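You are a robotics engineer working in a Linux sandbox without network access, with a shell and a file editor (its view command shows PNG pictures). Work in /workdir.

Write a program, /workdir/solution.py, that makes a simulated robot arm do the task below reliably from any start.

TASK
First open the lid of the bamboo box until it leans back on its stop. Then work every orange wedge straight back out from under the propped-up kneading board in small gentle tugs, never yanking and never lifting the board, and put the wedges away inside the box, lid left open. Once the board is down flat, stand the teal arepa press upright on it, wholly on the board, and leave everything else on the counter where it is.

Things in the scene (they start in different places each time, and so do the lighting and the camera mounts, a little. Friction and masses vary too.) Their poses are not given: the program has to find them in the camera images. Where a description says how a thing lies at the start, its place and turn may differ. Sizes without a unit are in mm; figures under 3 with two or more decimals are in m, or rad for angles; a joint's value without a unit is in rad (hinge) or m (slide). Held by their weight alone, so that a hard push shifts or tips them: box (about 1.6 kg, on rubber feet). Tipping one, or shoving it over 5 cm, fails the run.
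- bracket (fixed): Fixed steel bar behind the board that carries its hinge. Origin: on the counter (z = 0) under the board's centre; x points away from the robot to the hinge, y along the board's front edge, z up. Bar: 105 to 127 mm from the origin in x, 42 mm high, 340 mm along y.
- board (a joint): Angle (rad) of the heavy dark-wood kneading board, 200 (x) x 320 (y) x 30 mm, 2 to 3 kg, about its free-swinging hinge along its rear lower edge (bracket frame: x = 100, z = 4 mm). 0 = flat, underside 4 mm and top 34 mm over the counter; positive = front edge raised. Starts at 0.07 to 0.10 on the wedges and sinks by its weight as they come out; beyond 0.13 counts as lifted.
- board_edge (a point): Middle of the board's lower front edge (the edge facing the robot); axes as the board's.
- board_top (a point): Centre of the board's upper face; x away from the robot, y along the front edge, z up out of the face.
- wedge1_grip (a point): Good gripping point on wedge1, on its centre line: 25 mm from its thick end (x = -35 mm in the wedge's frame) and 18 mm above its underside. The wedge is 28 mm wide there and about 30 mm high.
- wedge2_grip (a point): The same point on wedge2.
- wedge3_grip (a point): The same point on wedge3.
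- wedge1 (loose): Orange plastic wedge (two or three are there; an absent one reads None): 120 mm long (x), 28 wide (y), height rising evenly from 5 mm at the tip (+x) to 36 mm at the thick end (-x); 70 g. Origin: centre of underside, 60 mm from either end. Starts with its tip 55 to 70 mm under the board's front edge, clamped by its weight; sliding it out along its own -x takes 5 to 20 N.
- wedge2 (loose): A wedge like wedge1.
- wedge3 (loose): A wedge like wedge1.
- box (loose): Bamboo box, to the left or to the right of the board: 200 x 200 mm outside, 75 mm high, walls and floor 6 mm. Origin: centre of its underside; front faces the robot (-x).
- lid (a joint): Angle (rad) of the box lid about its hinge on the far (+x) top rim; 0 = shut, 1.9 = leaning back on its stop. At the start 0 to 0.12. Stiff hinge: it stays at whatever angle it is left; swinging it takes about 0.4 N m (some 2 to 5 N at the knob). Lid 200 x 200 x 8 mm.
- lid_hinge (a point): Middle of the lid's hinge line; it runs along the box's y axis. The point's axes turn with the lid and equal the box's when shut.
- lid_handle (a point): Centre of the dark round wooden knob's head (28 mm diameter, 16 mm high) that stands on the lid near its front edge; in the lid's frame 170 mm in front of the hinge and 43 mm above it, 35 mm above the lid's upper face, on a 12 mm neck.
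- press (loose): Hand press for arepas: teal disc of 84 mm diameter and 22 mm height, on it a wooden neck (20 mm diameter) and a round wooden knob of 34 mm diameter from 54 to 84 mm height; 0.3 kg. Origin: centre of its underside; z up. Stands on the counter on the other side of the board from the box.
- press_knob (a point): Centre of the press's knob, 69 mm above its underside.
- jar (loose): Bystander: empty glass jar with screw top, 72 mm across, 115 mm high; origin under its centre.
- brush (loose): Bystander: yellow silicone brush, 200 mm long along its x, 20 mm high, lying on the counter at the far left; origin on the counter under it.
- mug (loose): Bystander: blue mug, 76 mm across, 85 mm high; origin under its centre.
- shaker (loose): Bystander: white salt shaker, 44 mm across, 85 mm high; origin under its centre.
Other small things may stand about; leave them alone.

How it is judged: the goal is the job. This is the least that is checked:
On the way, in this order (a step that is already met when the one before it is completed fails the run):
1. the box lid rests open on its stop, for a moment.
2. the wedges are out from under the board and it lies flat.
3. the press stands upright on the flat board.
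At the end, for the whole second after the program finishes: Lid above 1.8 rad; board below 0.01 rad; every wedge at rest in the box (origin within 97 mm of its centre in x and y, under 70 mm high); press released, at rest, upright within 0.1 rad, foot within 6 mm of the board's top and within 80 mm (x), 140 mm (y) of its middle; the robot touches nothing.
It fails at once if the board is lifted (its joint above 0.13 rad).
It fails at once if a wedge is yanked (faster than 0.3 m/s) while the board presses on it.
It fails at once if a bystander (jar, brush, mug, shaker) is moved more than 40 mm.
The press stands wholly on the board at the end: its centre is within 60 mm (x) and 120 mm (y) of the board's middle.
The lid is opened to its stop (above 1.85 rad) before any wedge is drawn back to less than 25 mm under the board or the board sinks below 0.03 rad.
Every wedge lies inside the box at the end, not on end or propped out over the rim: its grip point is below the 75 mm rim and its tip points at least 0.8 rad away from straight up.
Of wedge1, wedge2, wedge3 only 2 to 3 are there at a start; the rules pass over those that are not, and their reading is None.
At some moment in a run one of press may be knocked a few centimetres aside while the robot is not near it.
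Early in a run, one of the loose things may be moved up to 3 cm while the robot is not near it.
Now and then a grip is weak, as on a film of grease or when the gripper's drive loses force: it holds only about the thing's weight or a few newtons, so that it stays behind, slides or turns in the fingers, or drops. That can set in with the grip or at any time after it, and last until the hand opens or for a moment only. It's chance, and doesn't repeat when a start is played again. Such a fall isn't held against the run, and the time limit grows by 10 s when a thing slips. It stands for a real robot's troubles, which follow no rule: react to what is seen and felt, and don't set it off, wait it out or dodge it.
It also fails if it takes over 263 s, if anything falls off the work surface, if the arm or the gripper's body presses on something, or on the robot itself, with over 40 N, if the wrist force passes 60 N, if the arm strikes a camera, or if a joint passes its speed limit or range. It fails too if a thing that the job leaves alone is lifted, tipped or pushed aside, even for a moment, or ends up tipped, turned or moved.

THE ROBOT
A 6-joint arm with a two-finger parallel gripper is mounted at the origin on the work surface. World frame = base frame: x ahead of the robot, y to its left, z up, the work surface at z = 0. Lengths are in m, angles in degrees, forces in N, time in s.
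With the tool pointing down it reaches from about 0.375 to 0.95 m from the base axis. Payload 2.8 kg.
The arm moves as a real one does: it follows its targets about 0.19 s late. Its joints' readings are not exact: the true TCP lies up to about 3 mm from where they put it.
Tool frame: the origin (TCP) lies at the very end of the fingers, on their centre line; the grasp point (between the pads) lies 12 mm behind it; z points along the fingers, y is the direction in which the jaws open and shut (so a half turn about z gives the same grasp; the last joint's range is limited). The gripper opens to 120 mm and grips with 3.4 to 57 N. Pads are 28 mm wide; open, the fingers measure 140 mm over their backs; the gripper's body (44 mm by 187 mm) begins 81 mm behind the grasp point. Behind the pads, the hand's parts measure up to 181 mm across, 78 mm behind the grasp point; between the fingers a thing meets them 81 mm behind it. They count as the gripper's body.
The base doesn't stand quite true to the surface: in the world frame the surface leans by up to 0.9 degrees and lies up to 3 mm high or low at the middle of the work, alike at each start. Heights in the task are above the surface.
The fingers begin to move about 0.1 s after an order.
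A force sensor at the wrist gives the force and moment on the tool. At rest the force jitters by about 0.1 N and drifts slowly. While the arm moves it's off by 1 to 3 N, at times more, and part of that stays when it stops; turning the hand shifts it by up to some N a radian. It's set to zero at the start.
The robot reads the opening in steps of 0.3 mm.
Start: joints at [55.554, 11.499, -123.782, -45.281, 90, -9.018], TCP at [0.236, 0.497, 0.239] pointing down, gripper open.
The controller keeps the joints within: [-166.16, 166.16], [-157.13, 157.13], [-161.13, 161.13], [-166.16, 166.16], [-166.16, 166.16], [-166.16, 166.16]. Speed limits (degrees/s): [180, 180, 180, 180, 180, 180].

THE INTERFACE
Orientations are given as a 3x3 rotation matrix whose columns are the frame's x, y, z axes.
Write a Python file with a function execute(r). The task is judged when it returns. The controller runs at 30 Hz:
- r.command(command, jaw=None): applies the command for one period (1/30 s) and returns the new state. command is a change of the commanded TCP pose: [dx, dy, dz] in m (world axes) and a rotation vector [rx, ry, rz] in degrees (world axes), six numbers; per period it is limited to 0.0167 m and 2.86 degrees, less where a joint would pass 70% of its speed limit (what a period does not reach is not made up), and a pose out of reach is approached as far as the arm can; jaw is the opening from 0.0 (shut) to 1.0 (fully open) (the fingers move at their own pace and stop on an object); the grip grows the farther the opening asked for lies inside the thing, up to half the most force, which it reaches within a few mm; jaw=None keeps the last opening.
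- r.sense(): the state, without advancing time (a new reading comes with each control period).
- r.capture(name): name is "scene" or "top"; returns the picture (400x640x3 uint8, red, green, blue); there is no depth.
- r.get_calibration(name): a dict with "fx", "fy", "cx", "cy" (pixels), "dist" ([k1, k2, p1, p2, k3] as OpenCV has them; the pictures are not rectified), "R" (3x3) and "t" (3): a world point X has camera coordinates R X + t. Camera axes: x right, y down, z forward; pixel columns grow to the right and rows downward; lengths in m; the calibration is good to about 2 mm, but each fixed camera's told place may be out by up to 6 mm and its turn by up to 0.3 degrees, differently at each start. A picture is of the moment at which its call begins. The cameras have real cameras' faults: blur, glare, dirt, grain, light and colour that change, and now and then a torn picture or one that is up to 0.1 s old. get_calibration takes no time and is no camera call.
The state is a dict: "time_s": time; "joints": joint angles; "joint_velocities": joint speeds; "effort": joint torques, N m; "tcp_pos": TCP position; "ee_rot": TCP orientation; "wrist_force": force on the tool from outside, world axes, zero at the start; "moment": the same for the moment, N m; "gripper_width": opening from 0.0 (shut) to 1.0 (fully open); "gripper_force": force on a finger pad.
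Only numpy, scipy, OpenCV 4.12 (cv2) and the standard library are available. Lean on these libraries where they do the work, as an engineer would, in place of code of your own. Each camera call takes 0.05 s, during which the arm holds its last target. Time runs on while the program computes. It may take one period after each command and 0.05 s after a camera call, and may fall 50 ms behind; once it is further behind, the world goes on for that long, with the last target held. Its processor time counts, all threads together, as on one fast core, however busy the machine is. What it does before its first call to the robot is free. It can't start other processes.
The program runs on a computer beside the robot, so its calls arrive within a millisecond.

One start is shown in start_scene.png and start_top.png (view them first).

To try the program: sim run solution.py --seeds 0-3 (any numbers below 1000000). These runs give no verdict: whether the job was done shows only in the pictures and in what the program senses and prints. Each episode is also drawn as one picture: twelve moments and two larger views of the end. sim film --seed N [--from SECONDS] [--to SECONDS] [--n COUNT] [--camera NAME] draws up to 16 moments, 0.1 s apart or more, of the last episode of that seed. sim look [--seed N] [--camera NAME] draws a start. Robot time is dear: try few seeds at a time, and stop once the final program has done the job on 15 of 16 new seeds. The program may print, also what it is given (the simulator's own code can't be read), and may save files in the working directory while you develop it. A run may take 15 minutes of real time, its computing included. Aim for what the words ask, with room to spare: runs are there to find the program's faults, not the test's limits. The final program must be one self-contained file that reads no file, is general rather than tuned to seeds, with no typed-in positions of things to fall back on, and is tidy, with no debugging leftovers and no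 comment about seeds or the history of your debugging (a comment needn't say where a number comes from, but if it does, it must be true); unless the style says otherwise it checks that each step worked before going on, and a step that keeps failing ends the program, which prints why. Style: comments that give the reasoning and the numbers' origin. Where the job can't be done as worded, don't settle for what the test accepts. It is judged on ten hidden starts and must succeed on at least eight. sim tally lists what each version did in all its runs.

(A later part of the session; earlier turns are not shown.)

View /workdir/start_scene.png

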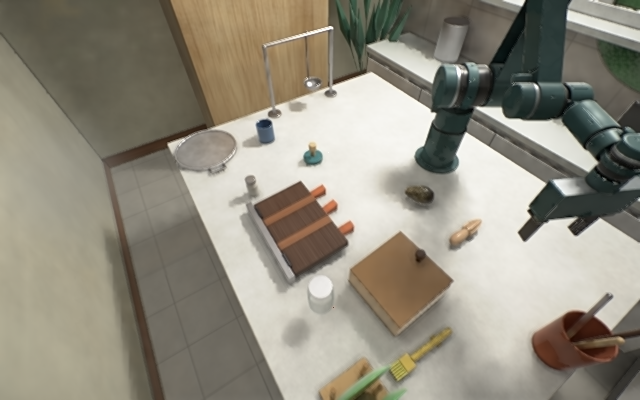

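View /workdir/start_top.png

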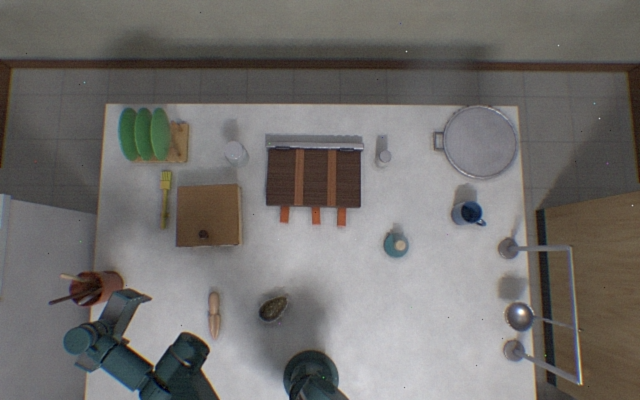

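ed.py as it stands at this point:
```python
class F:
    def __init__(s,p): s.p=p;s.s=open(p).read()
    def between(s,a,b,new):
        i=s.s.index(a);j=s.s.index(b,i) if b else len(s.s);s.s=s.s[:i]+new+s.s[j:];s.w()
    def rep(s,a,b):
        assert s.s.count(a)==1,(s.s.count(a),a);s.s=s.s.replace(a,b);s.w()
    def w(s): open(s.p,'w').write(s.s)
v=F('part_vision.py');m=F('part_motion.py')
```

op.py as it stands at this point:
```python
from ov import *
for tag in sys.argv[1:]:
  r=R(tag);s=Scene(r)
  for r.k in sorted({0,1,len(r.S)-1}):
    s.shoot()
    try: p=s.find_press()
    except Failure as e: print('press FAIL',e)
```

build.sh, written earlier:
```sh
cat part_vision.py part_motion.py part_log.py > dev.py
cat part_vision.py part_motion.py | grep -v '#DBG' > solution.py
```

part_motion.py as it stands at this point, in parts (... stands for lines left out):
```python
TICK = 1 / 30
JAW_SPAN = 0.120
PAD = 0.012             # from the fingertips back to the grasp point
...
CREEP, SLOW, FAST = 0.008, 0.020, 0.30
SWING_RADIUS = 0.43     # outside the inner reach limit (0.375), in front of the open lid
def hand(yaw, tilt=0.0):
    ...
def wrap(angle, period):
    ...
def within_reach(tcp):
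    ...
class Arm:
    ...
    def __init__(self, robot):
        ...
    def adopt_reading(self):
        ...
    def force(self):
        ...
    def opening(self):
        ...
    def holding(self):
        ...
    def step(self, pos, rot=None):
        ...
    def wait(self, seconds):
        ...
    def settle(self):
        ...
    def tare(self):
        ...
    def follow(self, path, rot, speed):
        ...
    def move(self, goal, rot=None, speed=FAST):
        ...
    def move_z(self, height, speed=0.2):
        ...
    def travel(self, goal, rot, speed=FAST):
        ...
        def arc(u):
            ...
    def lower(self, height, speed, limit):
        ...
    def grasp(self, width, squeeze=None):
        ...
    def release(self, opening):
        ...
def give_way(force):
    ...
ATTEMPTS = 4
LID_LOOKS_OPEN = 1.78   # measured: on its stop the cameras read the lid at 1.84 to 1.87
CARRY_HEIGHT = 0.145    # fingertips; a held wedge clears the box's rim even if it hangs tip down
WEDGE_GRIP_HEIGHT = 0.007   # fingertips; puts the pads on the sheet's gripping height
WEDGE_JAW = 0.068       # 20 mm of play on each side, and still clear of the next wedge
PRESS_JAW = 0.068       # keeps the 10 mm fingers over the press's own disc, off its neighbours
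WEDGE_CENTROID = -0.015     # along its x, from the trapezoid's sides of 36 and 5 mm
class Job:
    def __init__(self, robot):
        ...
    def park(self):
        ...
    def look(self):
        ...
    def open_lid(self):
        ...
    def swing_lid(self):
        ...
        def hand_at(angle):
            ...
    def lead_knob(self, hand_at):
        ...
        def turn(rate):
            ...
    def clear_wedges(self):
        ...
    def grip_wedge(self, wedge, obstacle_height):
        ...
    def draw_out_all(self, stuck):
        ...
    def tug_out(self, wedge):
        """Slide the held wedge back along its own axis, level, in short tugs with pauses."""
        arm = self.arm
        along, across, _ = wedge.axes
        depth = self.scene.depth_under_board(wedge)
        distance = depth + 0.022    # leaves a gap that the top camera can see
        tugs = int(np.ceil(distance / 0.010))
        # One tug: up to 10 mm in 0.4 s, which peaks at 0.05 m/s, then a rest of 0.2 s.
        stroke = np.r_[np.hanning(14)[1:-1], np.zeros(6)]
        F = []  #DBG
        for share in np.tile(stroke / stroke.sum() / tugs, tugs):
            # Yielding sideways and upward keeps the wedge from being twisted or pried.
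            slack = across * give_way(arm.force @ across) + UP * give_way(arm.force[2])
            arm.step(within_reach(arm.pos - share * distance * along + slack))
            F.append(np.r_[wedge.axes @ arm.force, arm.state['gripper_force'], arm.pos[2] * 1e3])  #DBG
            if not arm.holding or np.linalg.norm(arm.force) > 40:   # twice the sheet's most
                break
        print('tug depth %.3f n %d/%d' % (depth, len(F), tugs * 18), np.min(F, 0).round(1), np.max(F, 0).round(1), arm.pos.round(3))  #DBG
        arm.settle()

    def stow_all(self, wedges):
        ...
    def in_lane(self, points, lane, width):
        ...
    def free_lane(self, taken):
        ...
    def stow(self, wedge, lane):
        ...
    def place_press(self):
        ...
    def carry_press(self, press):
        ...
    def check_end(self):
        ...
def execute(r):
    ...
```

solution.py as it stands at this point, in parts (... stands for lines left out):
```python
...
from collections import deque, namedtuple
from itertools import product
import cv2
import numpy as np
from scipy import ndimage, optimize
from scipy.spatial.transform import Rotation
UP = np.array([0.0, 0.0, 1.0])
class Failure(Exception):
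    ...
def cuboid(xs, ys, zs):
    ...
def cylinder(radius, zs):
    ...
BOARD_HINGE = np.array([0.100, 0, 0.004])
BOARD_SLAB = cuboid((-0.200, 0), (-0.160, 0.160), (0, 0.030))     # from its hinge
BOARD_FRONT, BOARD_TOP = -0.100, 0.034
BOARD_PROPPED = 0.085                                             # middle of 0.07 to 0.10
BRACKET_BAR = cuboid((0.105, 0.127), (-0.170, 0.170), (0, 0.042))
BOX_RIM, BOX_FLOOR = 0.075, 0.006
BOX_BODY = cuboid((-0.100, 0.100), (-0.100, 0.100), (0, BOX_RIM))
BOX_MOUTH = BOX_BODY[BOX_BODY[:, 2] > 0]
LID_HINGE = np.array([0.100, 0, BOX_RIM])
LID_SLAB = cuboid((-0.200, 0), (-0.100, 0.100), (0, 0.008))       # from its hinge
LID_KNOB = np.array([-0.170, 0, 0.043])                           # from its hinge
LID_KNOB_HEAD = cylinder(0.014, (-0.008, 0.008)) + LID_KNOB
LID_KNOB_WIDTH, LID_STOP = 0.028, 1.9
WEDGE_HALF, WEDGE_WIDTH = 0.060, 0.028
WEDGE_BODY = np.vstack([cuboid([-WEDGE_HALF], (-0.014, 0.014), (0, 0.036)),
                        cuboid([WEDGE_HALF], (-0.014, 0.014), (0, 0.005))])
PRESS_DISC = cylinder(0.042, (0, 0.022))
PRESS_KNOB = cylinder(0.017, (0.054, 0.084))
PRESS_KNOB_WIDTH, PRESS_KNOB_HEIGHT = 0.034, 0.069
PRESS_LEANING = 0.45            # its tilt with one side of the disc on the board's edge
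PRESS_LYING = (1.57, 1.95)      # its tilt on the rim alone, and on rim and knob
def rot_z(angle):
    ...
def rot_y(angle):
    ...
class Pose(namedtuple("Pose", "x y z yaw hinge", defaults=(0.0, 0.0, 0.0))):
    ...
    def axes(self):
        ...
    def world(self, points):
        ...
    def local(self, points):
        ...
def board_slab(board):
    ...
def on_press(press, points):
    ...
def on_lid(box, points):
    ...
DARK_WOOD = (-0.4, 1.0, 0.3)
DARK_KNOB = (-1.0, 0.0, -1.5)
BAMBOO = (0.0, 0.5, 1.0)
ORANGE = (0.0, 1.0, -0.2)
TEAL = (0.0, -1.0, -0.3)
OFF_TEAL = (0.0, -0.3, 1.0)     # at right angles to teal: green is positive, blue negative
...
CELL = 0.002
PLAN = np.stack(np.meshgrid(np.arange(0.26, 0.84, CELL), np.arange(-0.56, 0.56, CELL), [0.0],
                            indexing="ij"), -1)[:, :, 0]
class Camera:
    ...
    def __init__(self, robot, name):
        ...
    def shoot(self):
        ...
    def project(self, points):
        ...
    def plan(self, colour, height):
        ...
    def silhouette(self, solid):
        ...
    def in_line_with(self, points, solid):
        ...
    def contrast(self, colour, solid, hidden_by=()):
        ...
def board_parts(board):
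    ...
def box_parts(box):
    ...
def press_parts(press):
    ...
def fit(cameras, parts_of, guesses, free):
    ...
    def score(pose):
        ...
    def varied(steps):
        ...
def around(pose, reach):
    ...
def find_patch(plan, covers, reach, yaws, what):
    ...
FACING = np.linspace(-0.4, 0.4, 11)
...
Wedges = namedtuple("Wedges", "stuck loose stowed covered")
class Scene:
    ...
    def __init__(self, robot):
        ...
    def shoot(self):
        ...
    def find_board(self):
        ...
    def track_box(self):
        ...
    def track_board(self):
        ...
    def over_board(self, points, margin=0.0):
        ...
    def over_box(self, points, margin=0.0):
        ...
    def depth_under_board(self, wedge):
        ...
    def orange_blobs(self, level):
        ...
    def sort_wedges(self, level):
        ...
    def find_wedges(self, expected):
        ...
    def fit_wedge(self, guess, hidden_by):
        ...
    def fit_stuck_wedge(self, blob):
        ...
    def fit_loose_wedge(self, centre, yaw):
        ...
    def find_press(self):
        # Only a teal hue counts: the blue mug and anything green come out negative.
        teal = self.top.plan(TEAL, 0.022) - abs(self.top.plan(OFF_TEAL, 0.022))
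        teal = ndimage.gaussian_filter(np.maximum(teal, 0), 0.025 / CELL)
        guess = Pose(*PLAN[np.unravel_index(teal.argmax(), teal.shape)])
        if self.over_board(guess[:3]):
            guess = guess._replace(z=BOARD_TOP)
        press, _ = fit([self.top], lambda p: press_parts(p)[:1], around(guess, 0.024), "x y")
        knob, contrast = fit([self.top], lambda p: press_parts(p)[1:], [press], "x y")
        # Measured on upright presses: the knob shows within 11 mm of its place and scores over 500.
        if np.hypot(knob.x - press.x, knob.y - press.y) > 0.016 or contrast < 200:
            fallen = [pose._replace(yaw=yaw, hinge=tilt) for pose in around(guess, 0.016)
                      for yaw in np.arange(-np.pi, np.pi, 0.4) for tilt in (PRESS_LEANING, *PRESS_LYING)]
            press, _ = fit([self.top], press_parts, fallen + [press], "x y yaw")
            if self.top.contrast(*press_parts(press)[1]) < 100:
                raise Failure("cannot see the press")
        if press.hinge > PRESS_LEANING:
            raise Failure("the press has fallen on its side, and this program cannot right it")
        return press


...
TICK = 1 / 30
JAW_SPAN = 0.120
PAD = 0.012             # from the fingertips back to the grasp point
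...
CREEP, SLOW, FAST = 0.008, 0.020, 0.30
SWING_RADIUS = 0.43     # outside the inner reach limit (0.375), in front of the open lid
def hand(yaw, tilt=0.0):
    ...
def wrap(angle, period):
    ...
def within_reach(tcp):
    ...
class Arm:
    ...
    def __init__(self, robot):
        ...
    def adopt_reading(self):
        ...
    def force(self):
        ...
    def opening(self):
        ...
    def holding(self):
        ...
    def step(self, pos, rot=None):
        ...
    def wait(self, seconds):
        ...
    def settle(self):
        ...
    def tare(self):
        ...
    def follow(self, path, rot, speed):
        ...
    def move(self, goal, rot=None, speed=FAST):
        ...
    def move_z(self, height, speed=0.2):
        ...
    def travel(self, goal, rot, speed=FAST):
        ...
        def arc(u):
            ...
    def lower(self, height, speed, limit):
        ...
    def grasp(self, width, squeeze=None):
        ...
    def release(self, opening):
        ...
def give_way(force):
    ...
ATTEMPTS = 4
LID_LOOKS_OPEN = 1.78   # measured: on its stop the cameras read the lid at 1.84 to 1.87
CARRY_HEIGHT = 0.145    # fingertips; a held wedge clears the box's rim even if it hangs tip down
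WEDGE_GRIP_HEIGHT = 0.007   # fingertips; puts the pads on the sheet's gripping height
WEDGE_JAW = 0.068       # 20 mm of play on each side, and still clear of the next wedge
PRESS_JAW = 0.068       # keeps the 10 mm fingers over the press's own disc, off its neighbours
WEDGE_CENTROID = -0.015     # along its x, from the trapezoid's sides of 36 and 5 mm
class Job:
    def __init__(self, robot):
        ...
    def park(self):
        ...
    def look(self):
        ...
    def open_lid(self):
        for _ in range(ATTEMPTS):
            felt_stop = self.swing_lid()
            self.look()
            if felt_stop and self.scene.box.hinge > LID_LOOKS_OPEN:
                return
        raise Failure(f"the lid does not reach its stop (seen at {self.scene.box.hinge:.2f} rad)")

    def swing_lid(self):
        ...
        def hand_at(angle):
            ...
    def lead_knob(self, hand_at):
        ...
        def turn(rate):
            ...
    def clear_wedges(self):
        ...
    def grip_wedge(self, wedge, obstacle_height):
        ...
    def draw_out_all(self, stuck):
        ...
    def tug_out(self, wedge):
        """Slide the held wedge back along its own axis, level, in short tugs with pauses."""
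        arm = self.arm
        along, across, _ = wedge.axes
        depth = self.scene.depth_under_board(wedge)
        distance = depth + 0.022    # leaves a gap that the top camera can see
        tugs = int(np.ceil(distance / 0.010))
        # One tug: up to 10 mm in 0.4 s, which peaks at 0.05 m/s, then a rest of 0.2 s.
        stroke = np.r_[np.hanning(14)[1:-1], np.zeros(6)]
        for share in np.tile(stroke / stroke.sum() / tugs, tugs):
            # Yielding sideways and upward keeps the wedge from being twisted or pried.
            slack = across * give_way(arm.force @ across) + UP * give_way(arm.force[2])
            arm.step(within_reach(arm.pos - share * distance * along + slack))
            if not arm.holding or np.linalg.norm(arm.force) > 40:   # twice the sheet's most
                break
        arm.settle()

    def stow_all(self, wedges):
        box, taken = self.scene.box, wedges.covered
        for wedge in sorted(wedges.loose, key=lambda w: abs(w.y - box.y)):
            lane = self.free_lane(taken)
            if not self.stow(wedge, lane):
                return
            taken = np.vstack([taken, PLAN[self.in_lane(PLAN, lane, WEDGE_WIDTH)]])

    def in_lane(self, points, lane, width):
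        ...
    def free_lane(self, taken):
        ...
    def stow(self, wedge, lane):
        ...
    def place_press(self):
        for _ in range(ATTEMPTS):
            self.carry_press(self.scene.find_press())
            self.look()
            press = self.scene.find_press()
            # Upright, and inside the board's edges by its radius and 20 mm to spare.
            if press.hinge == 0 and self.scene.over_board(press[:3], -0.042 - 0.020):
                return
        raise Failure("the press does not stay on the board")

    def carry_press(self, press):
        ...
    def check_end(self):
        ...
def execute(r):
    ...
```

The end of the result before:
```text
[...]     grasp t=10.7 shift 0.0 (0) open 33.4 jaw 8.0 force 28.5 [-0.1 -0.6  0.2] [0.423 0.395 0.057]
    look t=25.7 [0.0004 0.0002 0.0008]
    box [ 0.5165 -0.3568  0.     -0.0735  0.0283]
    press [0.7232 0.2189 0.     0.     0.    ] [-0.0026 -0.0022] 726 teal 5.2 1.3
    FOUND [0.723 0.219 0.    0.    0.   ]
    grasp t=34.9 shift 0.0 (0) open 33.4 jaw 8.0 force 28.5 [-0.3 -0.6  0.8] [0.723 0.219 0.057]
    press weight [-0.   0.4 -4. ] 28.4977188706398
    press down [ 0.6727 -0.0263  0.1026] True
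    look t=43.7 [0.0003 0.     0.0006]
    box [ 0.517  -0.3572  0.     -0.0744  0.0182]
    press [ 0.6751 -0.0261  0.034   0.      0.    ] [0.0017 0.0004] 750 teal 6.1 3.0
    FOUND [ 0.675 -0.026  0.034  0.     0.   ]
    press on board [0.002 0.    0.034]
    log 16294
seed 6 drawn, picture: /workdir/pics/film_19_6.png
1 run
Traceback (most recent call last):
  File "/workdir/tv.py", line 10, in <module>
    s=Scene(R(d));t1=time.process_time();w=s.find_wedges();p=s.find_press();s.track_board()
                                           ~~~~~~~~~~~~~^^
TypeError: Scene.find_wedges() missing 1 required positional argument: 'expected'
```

```bash
cd /workdir; python3 - <<'E'
from ed import *
v.between("        guess = Pose(*PLAN[np.unravel","        knob, contrast",'''        # Coloured light tints the counter too, so the disc's outline decides among the best three.
        peaks = teal == ndimage.maximum_filter(teal, round(0.1 / CELL))
        spots = [Pose(x, y, BOARD_TOP * self.over_board((x, y, 0)))
                 for x, y, _ in PLAN[peaks][np.argsort(teal[peaks])[-3:]]]
        spots = [spot for spot, level in zip(spots, np.sort(teal[peaks])[-3:]) if level > 0.6 * teal.max()]
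        guesses = [guess for spot in spots for guess in around(spot, 0.024)]
        press, _ = fit([self.top], lambda p: press_parts(p)[:1], guesses, "x y")
''')
v.between("        # Coloured light tints","        guesses = [guess for",'''        # Coloured light tints the counter too, so the disc's outline decides among near rivals.
        peaks = (teal == ndimage.maximum_filter(teal, round(0.1 / CELL))) & (teal > 0.6 * teal.max())
        spots = [Pose(x, y, BOARD_TOP * self.over_board((x, y, 0))) for x, y, _ in PLAN[peaks]]
''')
v.rep("for pose in around(guess, 0.016)","for pose in around(press, 0.024)")
v.rep("        teal = ndimage.gaussian_filter(np.maximum(teal, 0), 0.025 / CELL)\n","        teal[self.board.local(PLAN)[..., 0] > 0.2] = 0      # it stands beside the board, not behind it\n        teal = ndimage.gaussian_filter(np.maximum(teal, 0), 0.025 / CELL)   # over the knob's hole\n")
m.rep("                return\n        raise Failure(f\"the lid","                return\n            print(f\"The lid is not on its stop yet (seen at {self.scene.box.hinge:.2f} rad).\")\n        raise Failure(f\"the lid")
m.rep('raise Failure(f"the lid does not reach its stop (seen at {self.scene.box.hinge:.2f} rad)")','raise Failure("the lid does not reach its stop")')
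m.rep("   # twice the sheet's most\n                break","   # twice the sheet's most\n                print(\"A wedge jams.\" if arm.holding else \"A wedge slipped while being tugged.\")\n                break")
m.rep("            if not self.stow(wedge, lane):\n","            if not self.stow(wedge, lane):\n                print(\"A wedge was missed or dropped on the way to the box.\")\n")
m.rep("                return\n        raise Failure(\"the press does","                return\n            print(\"The press is not standing well inside the board yet.\")\n        raise Failure(\"the press does")
m.rep("        depth = self.scene.depth_under_board(wedge)\n        distance = depth + 0.022 ","        distance = self.scene.depth_under_board(wedge) + 0.022 ")
m.rep("% (depth, len(F)","% (distance, len(F)")
E
python3 op.py 07223 1 01800 14942 23387 16294 01522 | grep press; sh build.sh; cat solution.py; awk 'length>105' solution.py | wc -l
```

```text
press [ 0.5364 -0.258   0.      0.      0.    ] [-0.0016  0.0031] 635 teal 4.5 1.1
press [ 0.4168 -0.2866  0.      0.      0.    ] [0.0054 0.0084] 30 teal 3.6 1.7
press FAIL the press has fallen on its side, and this program cannot right it
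press [ 0.4009 -0.2851  0.      0.      0.    ] [ 0.0006 -0.0001] 59 teal 2.6 1.3
press FAIL the press has fallen on its side, and this program cannot right it
press [ 0.5581 -0.2559  0.      0.      0.    ] [-0.0015  0.0023] 709 teal 4.1 2.3
press [ 0.5578 -0.2557  0.      0.      0.    ] [-0.0013  0.0021] 710 teal 3.9 1.9
press [ 0.5294 -0.2924  0.      0.      0.    ] [-0.0012  0.0027] 713 teal 3.5 1.7
press [ 0.4391 -0.381   0.      0.      0.    ] [-0.0004  0.0059] 629 teal 3.7 0.4
press [ 0.4392 -0.3811  0.      0.      0.    ] [-0.0005  0.006 ] 653 teal 3.8 0.8
press [ 0.4532 -0.4291  0.      0.      0.    ] [-0.0001  0.0059] 667 teal 3.3 0.1
press [ 0.5019 -0.2522  0.      0.      0.    ] [-0.0015  0.0034] 716 teal 4.5 1.0
press [ 0.5017 -0.2519  0.      0.      0.    ] [-0.0012  0.0027] 723 teal 4.2 1.0
press [ 0.5719 -0.0197  0.034   0.      0.    ] [-0.0014  0.0002] 765 teal 4.8 1.1
press [0.4655 0.4089 0.     0.     0.    ] [-0.0011 -0.0072] 708 teal 4.0 0.3
press [0.4655 0.4086 0.     0.     0.    ] [-0.0012 -0.0072] 709 teal 4.3 0.3
press [0.6943 0.0509 0.034  0.     0.    ] [-0.0024 -0.0004] 770 teal 4.3 0.3
press [0.4233 0.3949 0.     0.     0.    ] [ 0.0001 -0.0051] 662 teal 4.6 1.6
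press [0.7232 0.2189 0.     0.     0.    ] [-0.0026 -0.0022] 726 teal 5.2 1.3
press [ 0.6751 -0.0261  0.034   0.      0.    ] [0.0017 0.0004] 750 teal 6.1 3.0
press [ 0.4849 -0.4073  0.      0.      0.    ] [-0.0023  0.0084] 706 teal 4.0 0.9
press [ 0.4308 -0.3896  0.      0.      0.    ] [-0.0003  0.0062] 725 teal 3.9 0.4
press [ 0.6196 -0.0061  0.034   0.      0.    ] [-0.0023 -0.0002] 788 teal 3.5 0.3
"""Open the box, tug the wedges out and stow them, stand the press on the board.

Each step is a loop of look, act, look again, so a slipped grip or a thing that was
moved is simply found anew. Poses come from fitting the known shapes to their outlines
in both cameras; the last millimetres come from the wrist force.

Units are m, rad, N and s. Sizes are the task sheet's unless marked as measured.
"""
from collections import deque, namedtuple
from itertools import product

import cv2
import numpy as np
from scipy import ndimage, optimize
from scipy.spatial.transform import Rotation

UP = np.array([0.0, 0.0, 1.0])


class Failure(Exception):
    """A step cannot be done; the message says why."""


# ---------------------------------------------------------------- shapes

def cuboid(xs, ys, zs):
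    return np.array(list(product(xs, ys, zs)), float)


def cylinder(radius, zs):
    turn = np.linspace(0, 2 * np.pi, 16, endpoint=False)
    return np.array([(radius * np.cos(a), radius * np.sin(a), z) for a in turn for z in zs])


BOARD_HINGE = np.array([0.100, 0, 0.004])
BOARD_SLAB = cuboid((-0.200, 0), (-0.160, 0.160), (0, 0.030))     # from its hinge
BOARD_FRONT, BOARD_TOP = -0.100, 0.034
BOARD_PROPPED = 0.085                                             # middle of 0.07 to 0.10
BRACKET_BAR = cuboid((0.105, 0.127), (-0.170, 0.170), (0, 0.042))
BOX_RIM, BOX_FLOOR = 0.075, 0.006
BOX_BODY = cuboid((-0.100, 0.100), (-0.100, 0.100), (0, BOX_RIM))
BOX_MOUTH = BOX_BODY[BOX_BODY[:, 2] > 0]
LID_HINGE = np.array([0.100, 0, BOX_RIM])
LID_SLAB = cuboid((-0.200, 0), (-0.100, 0.100), (0, 0.008))       # from its hinge
LID_KNOB = np.array([-0.170, 0, 0.043])                           # from its hinge
LID_KNOB_HEAD = cylinder(0.014, (-0.008, 0.008)) + LID_KNOB
LID_KNOB_WIDTH, LID_STOP = 0.028, 1.9
WEDGE_HALF, WEDGE_WIDTH = 0.060, 0.028
WEDGE_BODY = np.vstack([cuboid([-WEDGE_HALF], (-0.014, 0.014), (0, 0.036)),
                        cuboid([WEDGE_HALF], (-0.014, 0.014), (0, 0.005))])
PRESS_DISC = cylinder(0.042, (0, 0.022))
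PRESS_KNOB = cylinder(0.017, (0.054, 0.084))
PRESS_KNOB_WIDTH, PRESS_KNOB_HEIGHT = 0.034, 0.069
PRESS_LEANING = 0.45            # its tilt with one side of the disc on the board's edge
PRESS_LYING = (1.57, 1.95)      # its tilt on the rim alone, and on rim and knob


def rot_z(angle):
    return cv2.Rodrigues(np.array([0.0, 0.0, angle]))[0]


def rot_y(angle):
    return cv2.Rodrigues(np.array([0.0, angle, 0.0]))[0]


class Pose(namedtuple("Pose", "x y z yaw hinge", defaults=(0.0, 0.0, 0.0))):
    """A thing's origin and turn, and the angle of its hinged part if it has one."""

    @property
    def axes(self):
        """Its x, y and z directions, as rows."""
        return rot_z(self.yaw).T

    def world(self, points):
        return np.asarray(points) @ self.axes + self[:3]

    def local(self, points):
        return (np.asarray(points) - self[:3]) @ self.axes.T


def board_slab(board):
    return board.world(BOARD_SLAB @ rot_y(board.hinge).T + BOARD_HINGE)


def on_press(press, points):
    """For the press, x and y are the disc's middle, z its support and hinge its tilt, if it fell."""
    disc, points = (p @ rot_y(press.hinge).T for p in (PRESS_DISC, points))
    return press.world(points - (disc[:, 0].mean(), 0, disc[:, 2].min()))


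def on_lid(box, points):
    return box.world(points @ rot_y(box.hinge).T + LID_HINGE)


# ---------------------------------------------------------------- vision

# Weights on (L*, a*, b*) that make each thing stand out. Shadows change mostly L*,
# so only the board and the lid's knob, which are darker than the shadows, use it.
DARK_WOOD = (-0.4, 1.0, 0.3)
DARK_KNOB = (-1.0, 0.0, -1.5)
BAMBOO = (0.0, 0.5, 1.0)
ORANGE = (0.0, 1.0, -0.2)
TEAL = (0.0, -1.0, -0.3)
OFF_TEAL = (0.0, -0.3, 1.0)     # at right angles to teal: green is positive, blue negative

# The plan view: the counter in front of the parked arm, in cells of 2 mm
# (a pixel of the top camera covers about 3.3 mm).
CELL = 0.002
PLAN = np.stack(np.meshgrid(np.arange(0.26, 0.84, CELL), np.arange(-0.56, 0.56, CELL), [0.0],
                            indexing="ij"), -1)[:, :, 0]


class Camera:
    """A fixed camera and its latest picture, in Lab colour."""

    def __init__(self, robot, name):
        self.robot, self.name = robot, name
        cal = robot.get_calibration(name)
        self.matrix = np.array([[cal["fx"], 0, cal["cx"]], [0, cal["fy"], cal["cy"]], [0, 0, 1]])
        self.rvec = cv2.Rodrigues(np.array(cal["R"], float))[0]
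        self.tvec, self.dist = np.array(cal["t"], float), np.array(cal["dist"], float)
        self.bias = np.zeros(3)     # where it sees a thing minus where the thing is
        self.channels = {}

    def shoot(self):
        # The median of five drops a torn picture and most of the grain.
        rgb = np.median([self.robot.capture(self.name) for _ in range(5)], axis=0)
        # The counter is grey and fills most of the plan: it sets white balance and exposure.
        counter = self.project(PLAN[::10, ::10]).astype(np.float32)
        grey = np.median(cv2.remap(rgb, counter, None, cv2.INTER_NEAREST), axis=(0, 1))
        lab = cv2.cvtColor(np.clip(0.65 * rgb / grey, 0, 1).astype(np.float32), cv2.COLOR_RGB2Lab)
        lab = cv2.GaussianBlur(lab, (0, 0), 0.7)
        self.channels = {colour: lab @ np.float32(colour)
                         for colour in (DARK_WOOD, DARK_KNOB, BAMBOO, ORANGE, TEAL, OFF_TEAL)}

    def project(self, points):
        pixels = cv2.projectPoints(points.reshape(-1, 3) + self.bias, self.rvec, self.tvec,
                                   self.matrix, self.dist)[0]
        return pixels.reshape(points.shape[:-1] + (2,))

    def plan(self, colour, height):
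        """The picture resampled on PLAN, true to scale for things at this height."""
        pixels = self.project(PLAN + height * UP).astype(np.float32)
        return cv2.remap(self.channels[colour], pixels, None, cv2.INTER_LINEAR)

    def silhouette(self, solid):
        """Corners, sides and outward normals of a convex solid's outline, in pixels."""
        corners = cv2.convexHull(self.project(solid).astype(np.float32))[:, 0].astype(float)
        sides = np.roll(corners, -1, axis=0) - corners
        normals = sides[:, ::-1] * (1, -1) / np.linalg.norm(sides, axis=1, keepdims=True)
        return corners, sides, normals

    def in_line_with(self, points, solid):
        """Which points fall inside the solid's outline in the picture."""
        corners, _, normals = self.silhouette(solid)
        return np.all(self.project(points) @ normals.T < np.sum(corners * normals, axis=1), axis=-1)

    def contrast(self, colour, solid, hidden_by=()):
        """Colour inside minus colour outside, summed along the solid's visible outline."""
        corners, sides, normals = self.silhouette(solid)
        along = (np.arange(12) + 0.5) / 12
        edge = corners + along[:, None, None] * sides
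        weight = np.linalg.norm(sides, axis=1) / len(along)
        for others, _, facing in map(self.silhouette, hidden_by):
            # Edges fade out as they near what hides them, which keeps the score smooth.
            clear = np.max(edge @ facing.T - np.sum(others * facing, axis=1), axis=-1)
            weight = weight * np.clip(clear - 1, 0, 1)
        inside, outside = (ndimage.map_coordinates(self.channels[colour], p.T[::-1], order=1).T
                           for p in (edge - 1.2 * normals, edge + 1.2 * normals))   # past the blur
        return np.sum(weight * (inside - outside))


def board_parts(board):
    # The bar hides the rear edge; it is drawn 10 mm thicker to cover the hinge gap too.
    bar = board.world(np.vstack([BRACKET_BAR, BRACKET_BAR - (0.010, 0, 0)]))
    return [(DARK_WOOD, board_slab(board), [bar])]


def box_parts(box):
    lid = on_lid(box, LID_SLAB)
    parts = [(BAMBOO, lid), (BAMBOO, box.world(BOX_BODY), [lid])]
    # A flat lid lies behind its knob; a steep one may stand in front of it.
    return parts + [(DARK_KNOB, on_lid(box, LID_KNOB_HEAD), [lid] if box.hinge > 1.2 else [])]


def press_parts(press):
    return [(TEAL, on_press(press, PRESS_DISC)), (BAMBOO, on_press(press, PRESS_KNOB))]


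def fit(cameras, parts_of, guesses, free):
    """Refine the free fields of the best guess until the parts' outlines match the pictures."""
    def score(pose):
        return sum(camera.contrast(*part) for part in parts_of(pose) for camera in cameras)

    start, names = max(guesses, key=score), free.split()
    # One unit of search is about a pixel: 4 mm, or 0.03 rad.
    unit = np.array([0.004 if name in ("x", "y", "z") else 0.03 for name in names])

    def varied(steps):
        return start._replace(**{n: getattr(start, n) + d for n, d in zip(names, steps * unit)})

    simplex = np.vstack([np.zeros(len(names)), np.eye(len(names))])
    best = optimize.minimize(lambda steps: -score(varied(steps)), simplex[0], method="Nelder-Mead",
                             options=dict(initial_simplex=simplex, xatol=0.05, fatol=1, maxfev=200))
    return varied(best.x), -best.fun


def around(pose, reach):
    """Guesses on a grid of 8 mm: the nearest is then within a pixel or so, which fit needs."""
    shifts = np.arange(-reach, reach + 0.001, 0.008)
    return [pose._replace(x=pose.x + dx, y=pose.y + dy) for dx in shifts for dy in shifts]


def find_patch(plan, covers, reach, yaws, what):
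    """Where a flat shape, given as covers(x, y), correlates best with a plan view."""
    half = round(reach / CELL)
    x, y = CELL * np.mgrid[-half:half + 1, -half:half + 1]
    padded = np.pad(plan, half, constant_values=np.median(plan))
    matches = []
    for yaw in yaws:
        shape = covers(x * np.cos(yaw) + y * np.sin(yaw), y * np.cos(yaw) - x * np.sin(yaw))
        match = cv2.matchTemplate(padded, np.float32(shape), cv2.TM_CCOEFF_NORMED)
        _, quality, _, (col, row) = cv2.minMaxLoc(match)
        matches.append((quality, Pose(*PLAN[row, col], yaw)))
    quality, pose = max(matches)
    if quality < 0.5:
        raise Failure(f"cannot see the {what}")
    return pose


# Box and board face the robot; their turn is searched to 0.4 rad either way.
FACING = np.linspace(-0.4, 0.4, 11)

# Poses of the wedges still under the board and of those lying free; the number in the box,
# and the plan points that these cover.
Wedges = namedtuple("Wedges", "stuck loose stowed covered")


class Scene:
    """What is known of the counter, from the two cameras."""

    def __init__(self, robot):
        self.cameras = self.top, self.side = Camera(robot, "top"), Camera(robot, "scene")
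        self.shoot()
        self.box = find_patch(self.top.plan(BAMBOO, BOX_RIM),
                              lambda x, y: (abs(x) < 0.1) & (abs(y) < 0.1), 0.135, FACING, "box")
        self.board = self.find_board()
        self.track_box()

    def shoot(self):
        for camera in self.cameras:
            camera.shoot()

    def find_board(self):
        """Find the board, and use it, being fixed, to make the two cameras agree."""
        dark = self.top.plan(DARK_WOOD, BOARD_TOP)
        dark[self.over_box(PLAN, 0.02)] = np.median(dark)    # box plus shadow has the board's shape
        guess = find_patch(dark, lambda x, y: (abs(x) < 0.1) & (abs(y) < 0.16), 0.19, FACING, "board")
        guess = guess._replace(hinge=BOARD_PROPPED)
        seen = []
        for camera in self.cameras:
            guess, _ = fit([camera], board_parts, around(guess, 0.016), "x y yaw")
            seen.append(guess)
        # The cameras' errors are independent and alike in size, so the mean is the best guess.
        board = Pose(*np.mean(seen, axis=0))
        for camera, pose in zip(self.cameras, seen):
            camera.bias = np.subtract(pose[:3], board[:3])
        return board

    def track_box(self):
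        """Update the box's pose and lid angle, allowing for a shift of 3 cm."""
        # The body is found first with the lid as last seen, then the lid's angle afresh.
        shifted, _ = fit(self.cameras, box_parts, around(self.box, 0.032), "x y yaw")
        guesses = [box._replace(hinge=angle)
                   for box in (self.box, shifted) for angle in np.arange(0, 1.95, 0.05)]
        box, _ = fit(self.cameras, box_parts, guesses, "x y yaw hinge")
        self.box = box._replace(hinge=max(box.hinge, 0.0))

    def track_board(self):
        guesses = [self.board._replace(hinge=angle) for angle in np.arange(0, 0.11, 0.02)]
        self.board, _ = fit(self.cameras, board_parts, guesses, "hinge")

    def over_board(self, points, margin=0.0):
        return np.all(abs(self.board.local(points)[..., :2]) < np.add((0.1, 0.16), margin), -1)

    def over_box(self, points, margin=0.0):
        return np.all(abs(self.box.local(points)[..., :2]) < 0.1 + margin, -1)

    def depth_under_board(self, wedge):
        return self.board.local(wedge.world([WEDGE_HALF, 0, 0]))[0] - BOARD_FRONT

    def orange_blobs(self, level):
        """The plan points of each patch that is more orange than its background by level."""
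        height = 0.025      # mean height of the part of a wedge that shows
        points, orange = PLAN + height * UP, self.top.plan(ORANGE, height)
< truncated lines 319-533 >
...p_pos"][2] > height + 0.002 and self.pos[2] > height:
            self.step(np.r_[self.pos[:2], max(height, self.pos[2] - speed * TICK)])
            if self.force[2] > limit:
                # The target is ahead of the arm by its lag: take that back.
                self.step(np.r_[self.pos[:2], self.state["tcp_pos"][2] + 0.0003])
                self.settle()
                return True
        self.settle()
        return False

    def grasp(self, width, squeeze=None):
        """Close on a thing of about this width, fully or to a pad force; True if it is held.

        If one finger touches first, half the gap that is left is the hand's offset: it steps
        over by that much instead of shoving the thing.
        """
        across = self.rot.apply([0, 1, 0])
        self.zero = self.zero + self.wait(0.1)
        sidesteps = 0
        while self.jaw > width - 0.003:
            gap, push = self.opening - width, self.force @ across
            if abs(push) > 1.5 and gap > 0.002 and sidesteps < 3:
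                sidesteps += 1
                self.jaw = self.opening + 0.002
                self.move(self.pos + np.sign(push) * gap / 2 * across, speed=0.04)
                self.settle()
            elif squeeze and self.pad_forces[-1] > squeeze:
                break
            # Briskly while the pads are further off than the cameras err. The fingers act 0.1 s
            # late and gain some 20 N per mm (measured), so a light grip needs a crawl.
            pace = 0.06 if gap > 0.028 else 0.002 if squeeze and self.jaw < width + 0.002 else 0.02
            self.jaw -= pace * TICK
            self.step(self.pos)
        if not squeeze:
            self.jaw = 0.008    # the full 28 N on anything here, and none if it slips out
        self.settle()
        return self.holding

    def release(self, opening):
        """Open gradually, so that whatever the grip was straining comes to rest softly."""
        for jaw in np.linspace(max(self.jaw, self.opening - 0.002), max(opening, self.opening), 10):
            self.jaw = jaw
            self.step(self.pos)
        self.settle()


def give_way(force):
    """How far to yield to a force in one tick, ignoring the sensor's noise of 0.5 N.

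    0.25 mm/s per N is stable at 15 N/mm and 0.19 s of lag: their product is under 1.
    """
    return np.sign(force) * np.clip(abs(force) - 0.5, 0, 20) * 0.00025 * TICK


# ---------------------------------------------------------------- the job

ATTEMPTS = 4
LID_LOOKS_OPEN = 1.78   # measured: on its stop the cameras read the lid at 1.84 to 1.87
CARRY_HEIGHT = 0.145    # fingertips; a held wedge clears the box's rim even if it hangs tip down
WEDGE_GRIP_HEIGHT = 0.007   # fingertips; puts the pads on the sheet's gripping height
WEDGE_JAW = 0.068       # 20 mm of play on each side, and still clear of the next wedge
PRESS_JAW = 0.068       # keeps the 10 mm fingers over the press's own disc, off its neighbours
WEDGE_CENTROID = -0.015     # along its x, from the trapezoid's sides of 36 and 5 mm


class Job:
    def __init__(self, robot):
        self.arm = Arm(robot)
        # The arm starts sagging a few mm below its target and catches up once it moves.
        self.park()
        self.arm.wait(0.3)
        self.arm.adopt_reading()
        self.scene = Scene(robot)

    def park(self):
        """Swing aside, on the nearer side, to where the arm hides nothing from either camera."""
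        bearing = np.copysign(1.05, self.arm.pos[1])
        spot = np.array([SWING_RADIUS * np.cos(bearing), SWING_RADIUS * np.sin(bearing),
                         max(self.arm.pos[2], CARRY_HEIGHT)])
        self.arm.travel(spot, hand(0.0), speed=0.42)
        self.arm.settle()

    def look(self):
        self.park()
        self.scene.shoot()
        self.scene.track_box()

    # ---- lid

    def open_lid(self):
        for _ in range(ATTEMPTS):
            felt_stop = self.swing_lid()
            self.look()
            if felt_stop and self.scene.box.hinge > LID_LOOKS_OPEN:
                return
            print(f"The lid is not on its stop yet (seen at {self.scene.box.hinge:.2f} rad).")
        raise Failure("the lid does not reach its stop")

    def swing_lid(self):
        """Lead the knob round the hinge; True if the stop was felt.

        The jaws close along the hinge and lightly, so the knob pivots between the pads and
        the hand can stay nearly upright. It leans back a little, clear of the lid's edge.
        """
        arm, box = self.arm, self.scene.box

        def hand_at(angle):
            rot = hand(box.yaw, 0.12 * angle)
            return on_lid(box._replace(hinge=angle), LID_KNOB) + rot.apply([0, 0, PAD]), rot

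        grip, rot = hand_at(box.hinge)
        arm.jaw = 0.100     # still passes the knob if the box was moved 3 cm meanwhile
        arm.travel(np.r_[grip[:2], max(grip[2] + 0.05, on_lid(box, LID_SLAB)[:, 2].max() + 0.03)], rot)
        arm.move_z(grip[2] + 0.032)
        arm.tare()
        felt_stop = False
        if not arm.lower(grip[2], SLOW, 4) and arm.grasp(LID_KNOB_WIDTH, squeeze=7):
            felt_stop = self.lead_knob(hand_at)
        arm.release(0.060)
        arm.move_z(0.31)    # above the upright lid's edge at 0.275
        return felt_stop

    def lead_knob(self, hand_at):
        arm, angle = self.arm, self.scene.box.hinge

        def turn(rate):
            """Swing on for one tick; returns the force against opening."""
            nonlocal angle
            before = hand_at(angle)[0]
            forward = hand_at(angle + 0.001)[0] - before
            forward /= np.linalg.norm(forward)
            drag = -arm.force @ forward
            angle += rate * TICK
            after, rot = hand_at(angle)
            # Force across the arc means the hinge is not quite where it was seen: yield to it.
            arm.step(arm.pos + after - before + give_way(arm.force + drag * forward), rot)
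            return drag

        # A lid that is nearly open already is taken back a little, to learn its free drag.
        while angle > 1.6 and arm.holding:
            turn(-0.15)
        drags = deque(maxlen=90)
        # 0.1 rad past the stop is as far as the knob can have crept on a pad and still be held.
        while angle < LID_STOP + 0.1 and arm.holding:
            # 45 mm/s at the knob, slowing to 10 mm/s, where the force reads true to 0.3 N.
            drags.append(turn(min(0.05 + 0.01 * len(drags), np.interp(angle, (1.6, 1.75), (0.25, 0.06)))))
            # The hinge alone takes 2.3 N (0.4 N m on 175 mm); by its weight the box would
            # begin to rock at about 5 N. The stop is taken to be met in between.
            stop_drag = max(np.median(drags), 2.0) + 1.2
            if angle > 1.78 and min(drags[-1], drags[-2]) > stop_drag:
                # A stop keeps pushing back when the hand pauses; a jerk of the arm does not.
                paused = [turn(0.0) for _ in range(12)]
                if np.mean(paused[6:]) > stop_drag:
                    return True
        return False

    # ---- wedges

    def clear_wedges(self):
        """Draw all wedges out, see that they are clear, and only then lift them into the box."""
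        wedges = self.scene.find_wedges(expected=2)
        count = min(len(wedges.stuck) + len(wedges.loose), 3)
        rounds = 0
        while wedges.stuck or wedges.loose:
            if rounds == 2 * ATTEMPTS:
                raise Failure("a wedge does not come out" if wedges.stuck else
                              "a wedge cannot be brought into the box")
            rounds += 1
            if wedges.stuck:
                self.draw_out_all(wedges.stuck)
            else:
                self.stow_all(wedges)
            self.look()
            wedges = self.scene.find_wedges(expected=count)

    def grip_wedge(self, wedge, obstacle_height):
        """From above the gripping point, come down round a wedge and close on it."""
        arm = self.arm
        arm.move_z(obstacle_height + 0.008)
        arm.tare()
        if arm.lower(wedge.z + WEDGE_GRIP_HEIGHT, SLOW, 4):
            arm.move_z(arm.pos[2] + 0.003)
            if arm.pos[2] > wedge.z + 0.030:    # on the board's edge: try nearer the thick end
                arm.move(arm.pos - 0.010 * wedge.axes[0])
                arm.tare()
                if arm.lower(wedge.z + WEDGE_GRIP_HEIGHT, SLOW, 4):
                    return False
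            arm.settle()
        return arm.grasp(WEDGE_WIDTH)

    def draw_out_all(self, stuck):
        arm = self.arm
        for i, wedge in enumerate(sorted(stuck, key=lambda w: abs(w.y - arm.pos[1]))):
            # 5 mm behind the sheet's gripping point, to keep the pads 16 mm or more off the board.
            above = wedge.world([-0.040, 0, 0])
            arm.jaw = WEDGE_JAW
            if i == 0:
                arm.travel(above + CARRY_HEIGHT * UP, hand(wedge.yaw))
            else:
                arm.move(above + arm.pos[2] * UP, hand(wedge.yaw))
            if self.grip_wedge(wedge, board_slab(self.scene.board._replace(hinge=0.10))[:, 2].max()):
                self.tug_out(wedge)
            arm.release(0.050)
            arm.move_z(0.075)   # above the propped board's edge at 0.054

    def tug_out(self, wedge):
        """Slide the held wedge back along its own axis, level, in short tugs with pauses."""
        arm = self.arm
        along, across, _ = wedge.axes
        distance = self.scene.depth_under_board(wedge) + 0.022    # leaves a gap that the top camera can see
        tugs = int(np.ceil(distance / 0.010))
        # One tug: up to 10 mm in 0.4 s, which peaks at 0.05 m/s, then a rest of 0.2 s.
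        stroke = np.r_[np.hanning(14)[1:-1], np.zeros(6)]
        for share in np.tile(stroke / stroke.sum() / tugs, tugs):
            # Yielding sideways and upward keeps the wedge from being twisted or pried.
            slack = across * give_way(arm.force @ across) + UP * give_way(arm.force[2])
            arm.step(within_reach(arm.pos - share * distance * along + slack))
            if not arm.holding or np.linalg.norm(arm.force) > 40:   # twice the sheet's most
                print("A wedge jams." if arm.holding else "A wedge slipped while being tugged.")
                break
        arm.settle()

    def stow_all(self, wedges):
        box, taken = self.scene.box, wedges.covered
        for wedge in sorted(wedges.loose, key=lambda w: abs(w.y - box.y)):
            lane = self.free_lane(taken)
            if not self.stow(wedge, lane):
                print("A wedge was missed or dropped on the way to the box.")
                return
            taken = np.vstack([taken, PLAN[self.in_lane(PLAN, lane, WEDGE_WIDTH)]])

    def in_lane(self, points, lane, width):
        return np.all(abs(self.scene.box.local(points)[..., :2] - (0, lane)) < (0.07, width / 2), -1)

    def free_lane(self, taken):
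        """The emptiest of three lanes; 48 mm apart they leave room for the fingers all round."""
        return min((0.048, -0.048, 0.0), key=lambda lane: self.in_lane(taken, lane, 0.050).sum())

    def stow(self, wedge, lane):
        """Lay a loose wedge flat in a lane of the box; False if the grip was lost."""
        arm, box = self.arm, self.scene.box
        yaw = wrap(wedge.yaw, np.pi)
        arm.jaw = WEDGE_JAW
        # Held at its centre of mass, it has no reason to swing round in the fingers.
        arm.travel(np.r_[wedge.world([WEDGE_CENTROID, 0, 0])[:2], CARRY_HEIGHT], hand(yaw))
        held = self.grip_wedge(wedge, max(wedge.z + 0.036, BOX_RIM * self.scene.over_box(arm.pos, 0.05)))
        if held:
            arm.move_z(CARRY_HEIGHT)
            held = arm.holding
        if held:
            spot = box.world([WEDGE_CENTROID * np.cos(wedge.yaw - yaw), lane, CARRY_HEIGHT])
            arm.travel(spot, hand(box.yaw))
            held = arm.holding
        if held:
            arm.move_z(BOX_RIM)
            arm.tare()
            # It should land with the fingertips as high over the floor as they were over the
            # counter; the last 9 mm are crept, which covers the counter's lean.
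            if not arm.lower(BOX_FLOOR + WEDGE_GRIP_HEIGHT + 0.009, SLOW, 3):
                arm.lower(BOX_FLOOR, CREEP, 2)
        arm.release(0.040)
        arm.move_z(CARRY_HEIGHT)
        return held

    # ---- press

    def place_press(self):
        for _ in range(ATTEMPTS):
            self.carry_press(self.scene.find_press())
            self.look()
            press = self.scene.find_press()
            # Upright, and inside the board's edges by its radius and 20 mm to spare.
            if press.hinge == 0 and self.scene.over_board(press[:3], -0.042 - 0.020):
                return
            print("The press is not standing well inside the board yet.")
        raise Failure("the press does not stay on the board")

    def carry_press(self, press):
        """Carry the press by its knob to the middle of the board, low, in case it drops.

        A press that leans on the board's edge hangs lower on one side, and rights itself when let go.
        """
        arm, board = self.arm, self.scene.board
        leaning = press.hinge > 0
        grip = on_press(press, PRESS_KNOB_HEIGHT * UP) - PAD * UP
        standing = BOARD_TOP + PRESS_KNOB_HEIGHT - PAD      # fingertips, with the press on the board
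        arm.jaw = PRESS_JAW
        arm.travel(np.r_[grip[:2], CARRY_HEIGHT], hand(wrap(press.yaw, np.pi) if leaning else 0.0))
        arm.move_z(on_press(press, PRESS_KNOB)[:, 2].max() + 0.010)
        arm.tare()
        if not arm.lower(grip[2], SLOW, 4) and arm.grasp(PRESS_KNOB_WIDTH):
            height = standing + (0.035 if leaning else 0.018)
            arm.move_z(height, speed=0.1)
            arm.settle()
            # Jar and shaker stand towards the back, so the press goes in over the front corner.
            x, y, _ = board.local(grip)
            corner = [] if self.scene.over_board(grip) else [(min(x, -0.085), np.clip(y, -0.12, 0.12))]
            for spot in corner + [(0, 0)]:
                if arm.holding:
                    arm.move(board.world([*spot, height]))
            if arm.holding:
                arm.tare()
                arm.lower(standing - 0.010, CREEP, 2.5)     # until the board bears its 3 N
        arm.release(PRESS_JAW)
        arm.move_z(CARRY_HEIGHT)

    def check_end(self):
        """The last look must still show what the earlier steps achieved."""
        wedges = self.scene.find_wedges(expected=2)
        if wedges.stuck or wedges.loose or self.scene.box.hinge < LID_LOOKS_OPEN:
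            raise Failure("the lid or a wedge is no longer as it was left")


def execute(r):
    try:
        job = Job(r)
        job.open_lid()
        job.clear_wedges()
        job.place_press()
        job.check_end()
        print("Done: lid open, wedges in the box, press on the flat board.")
    except Failure as failure:
        print(f"Stopped: {failure}.")
3
```

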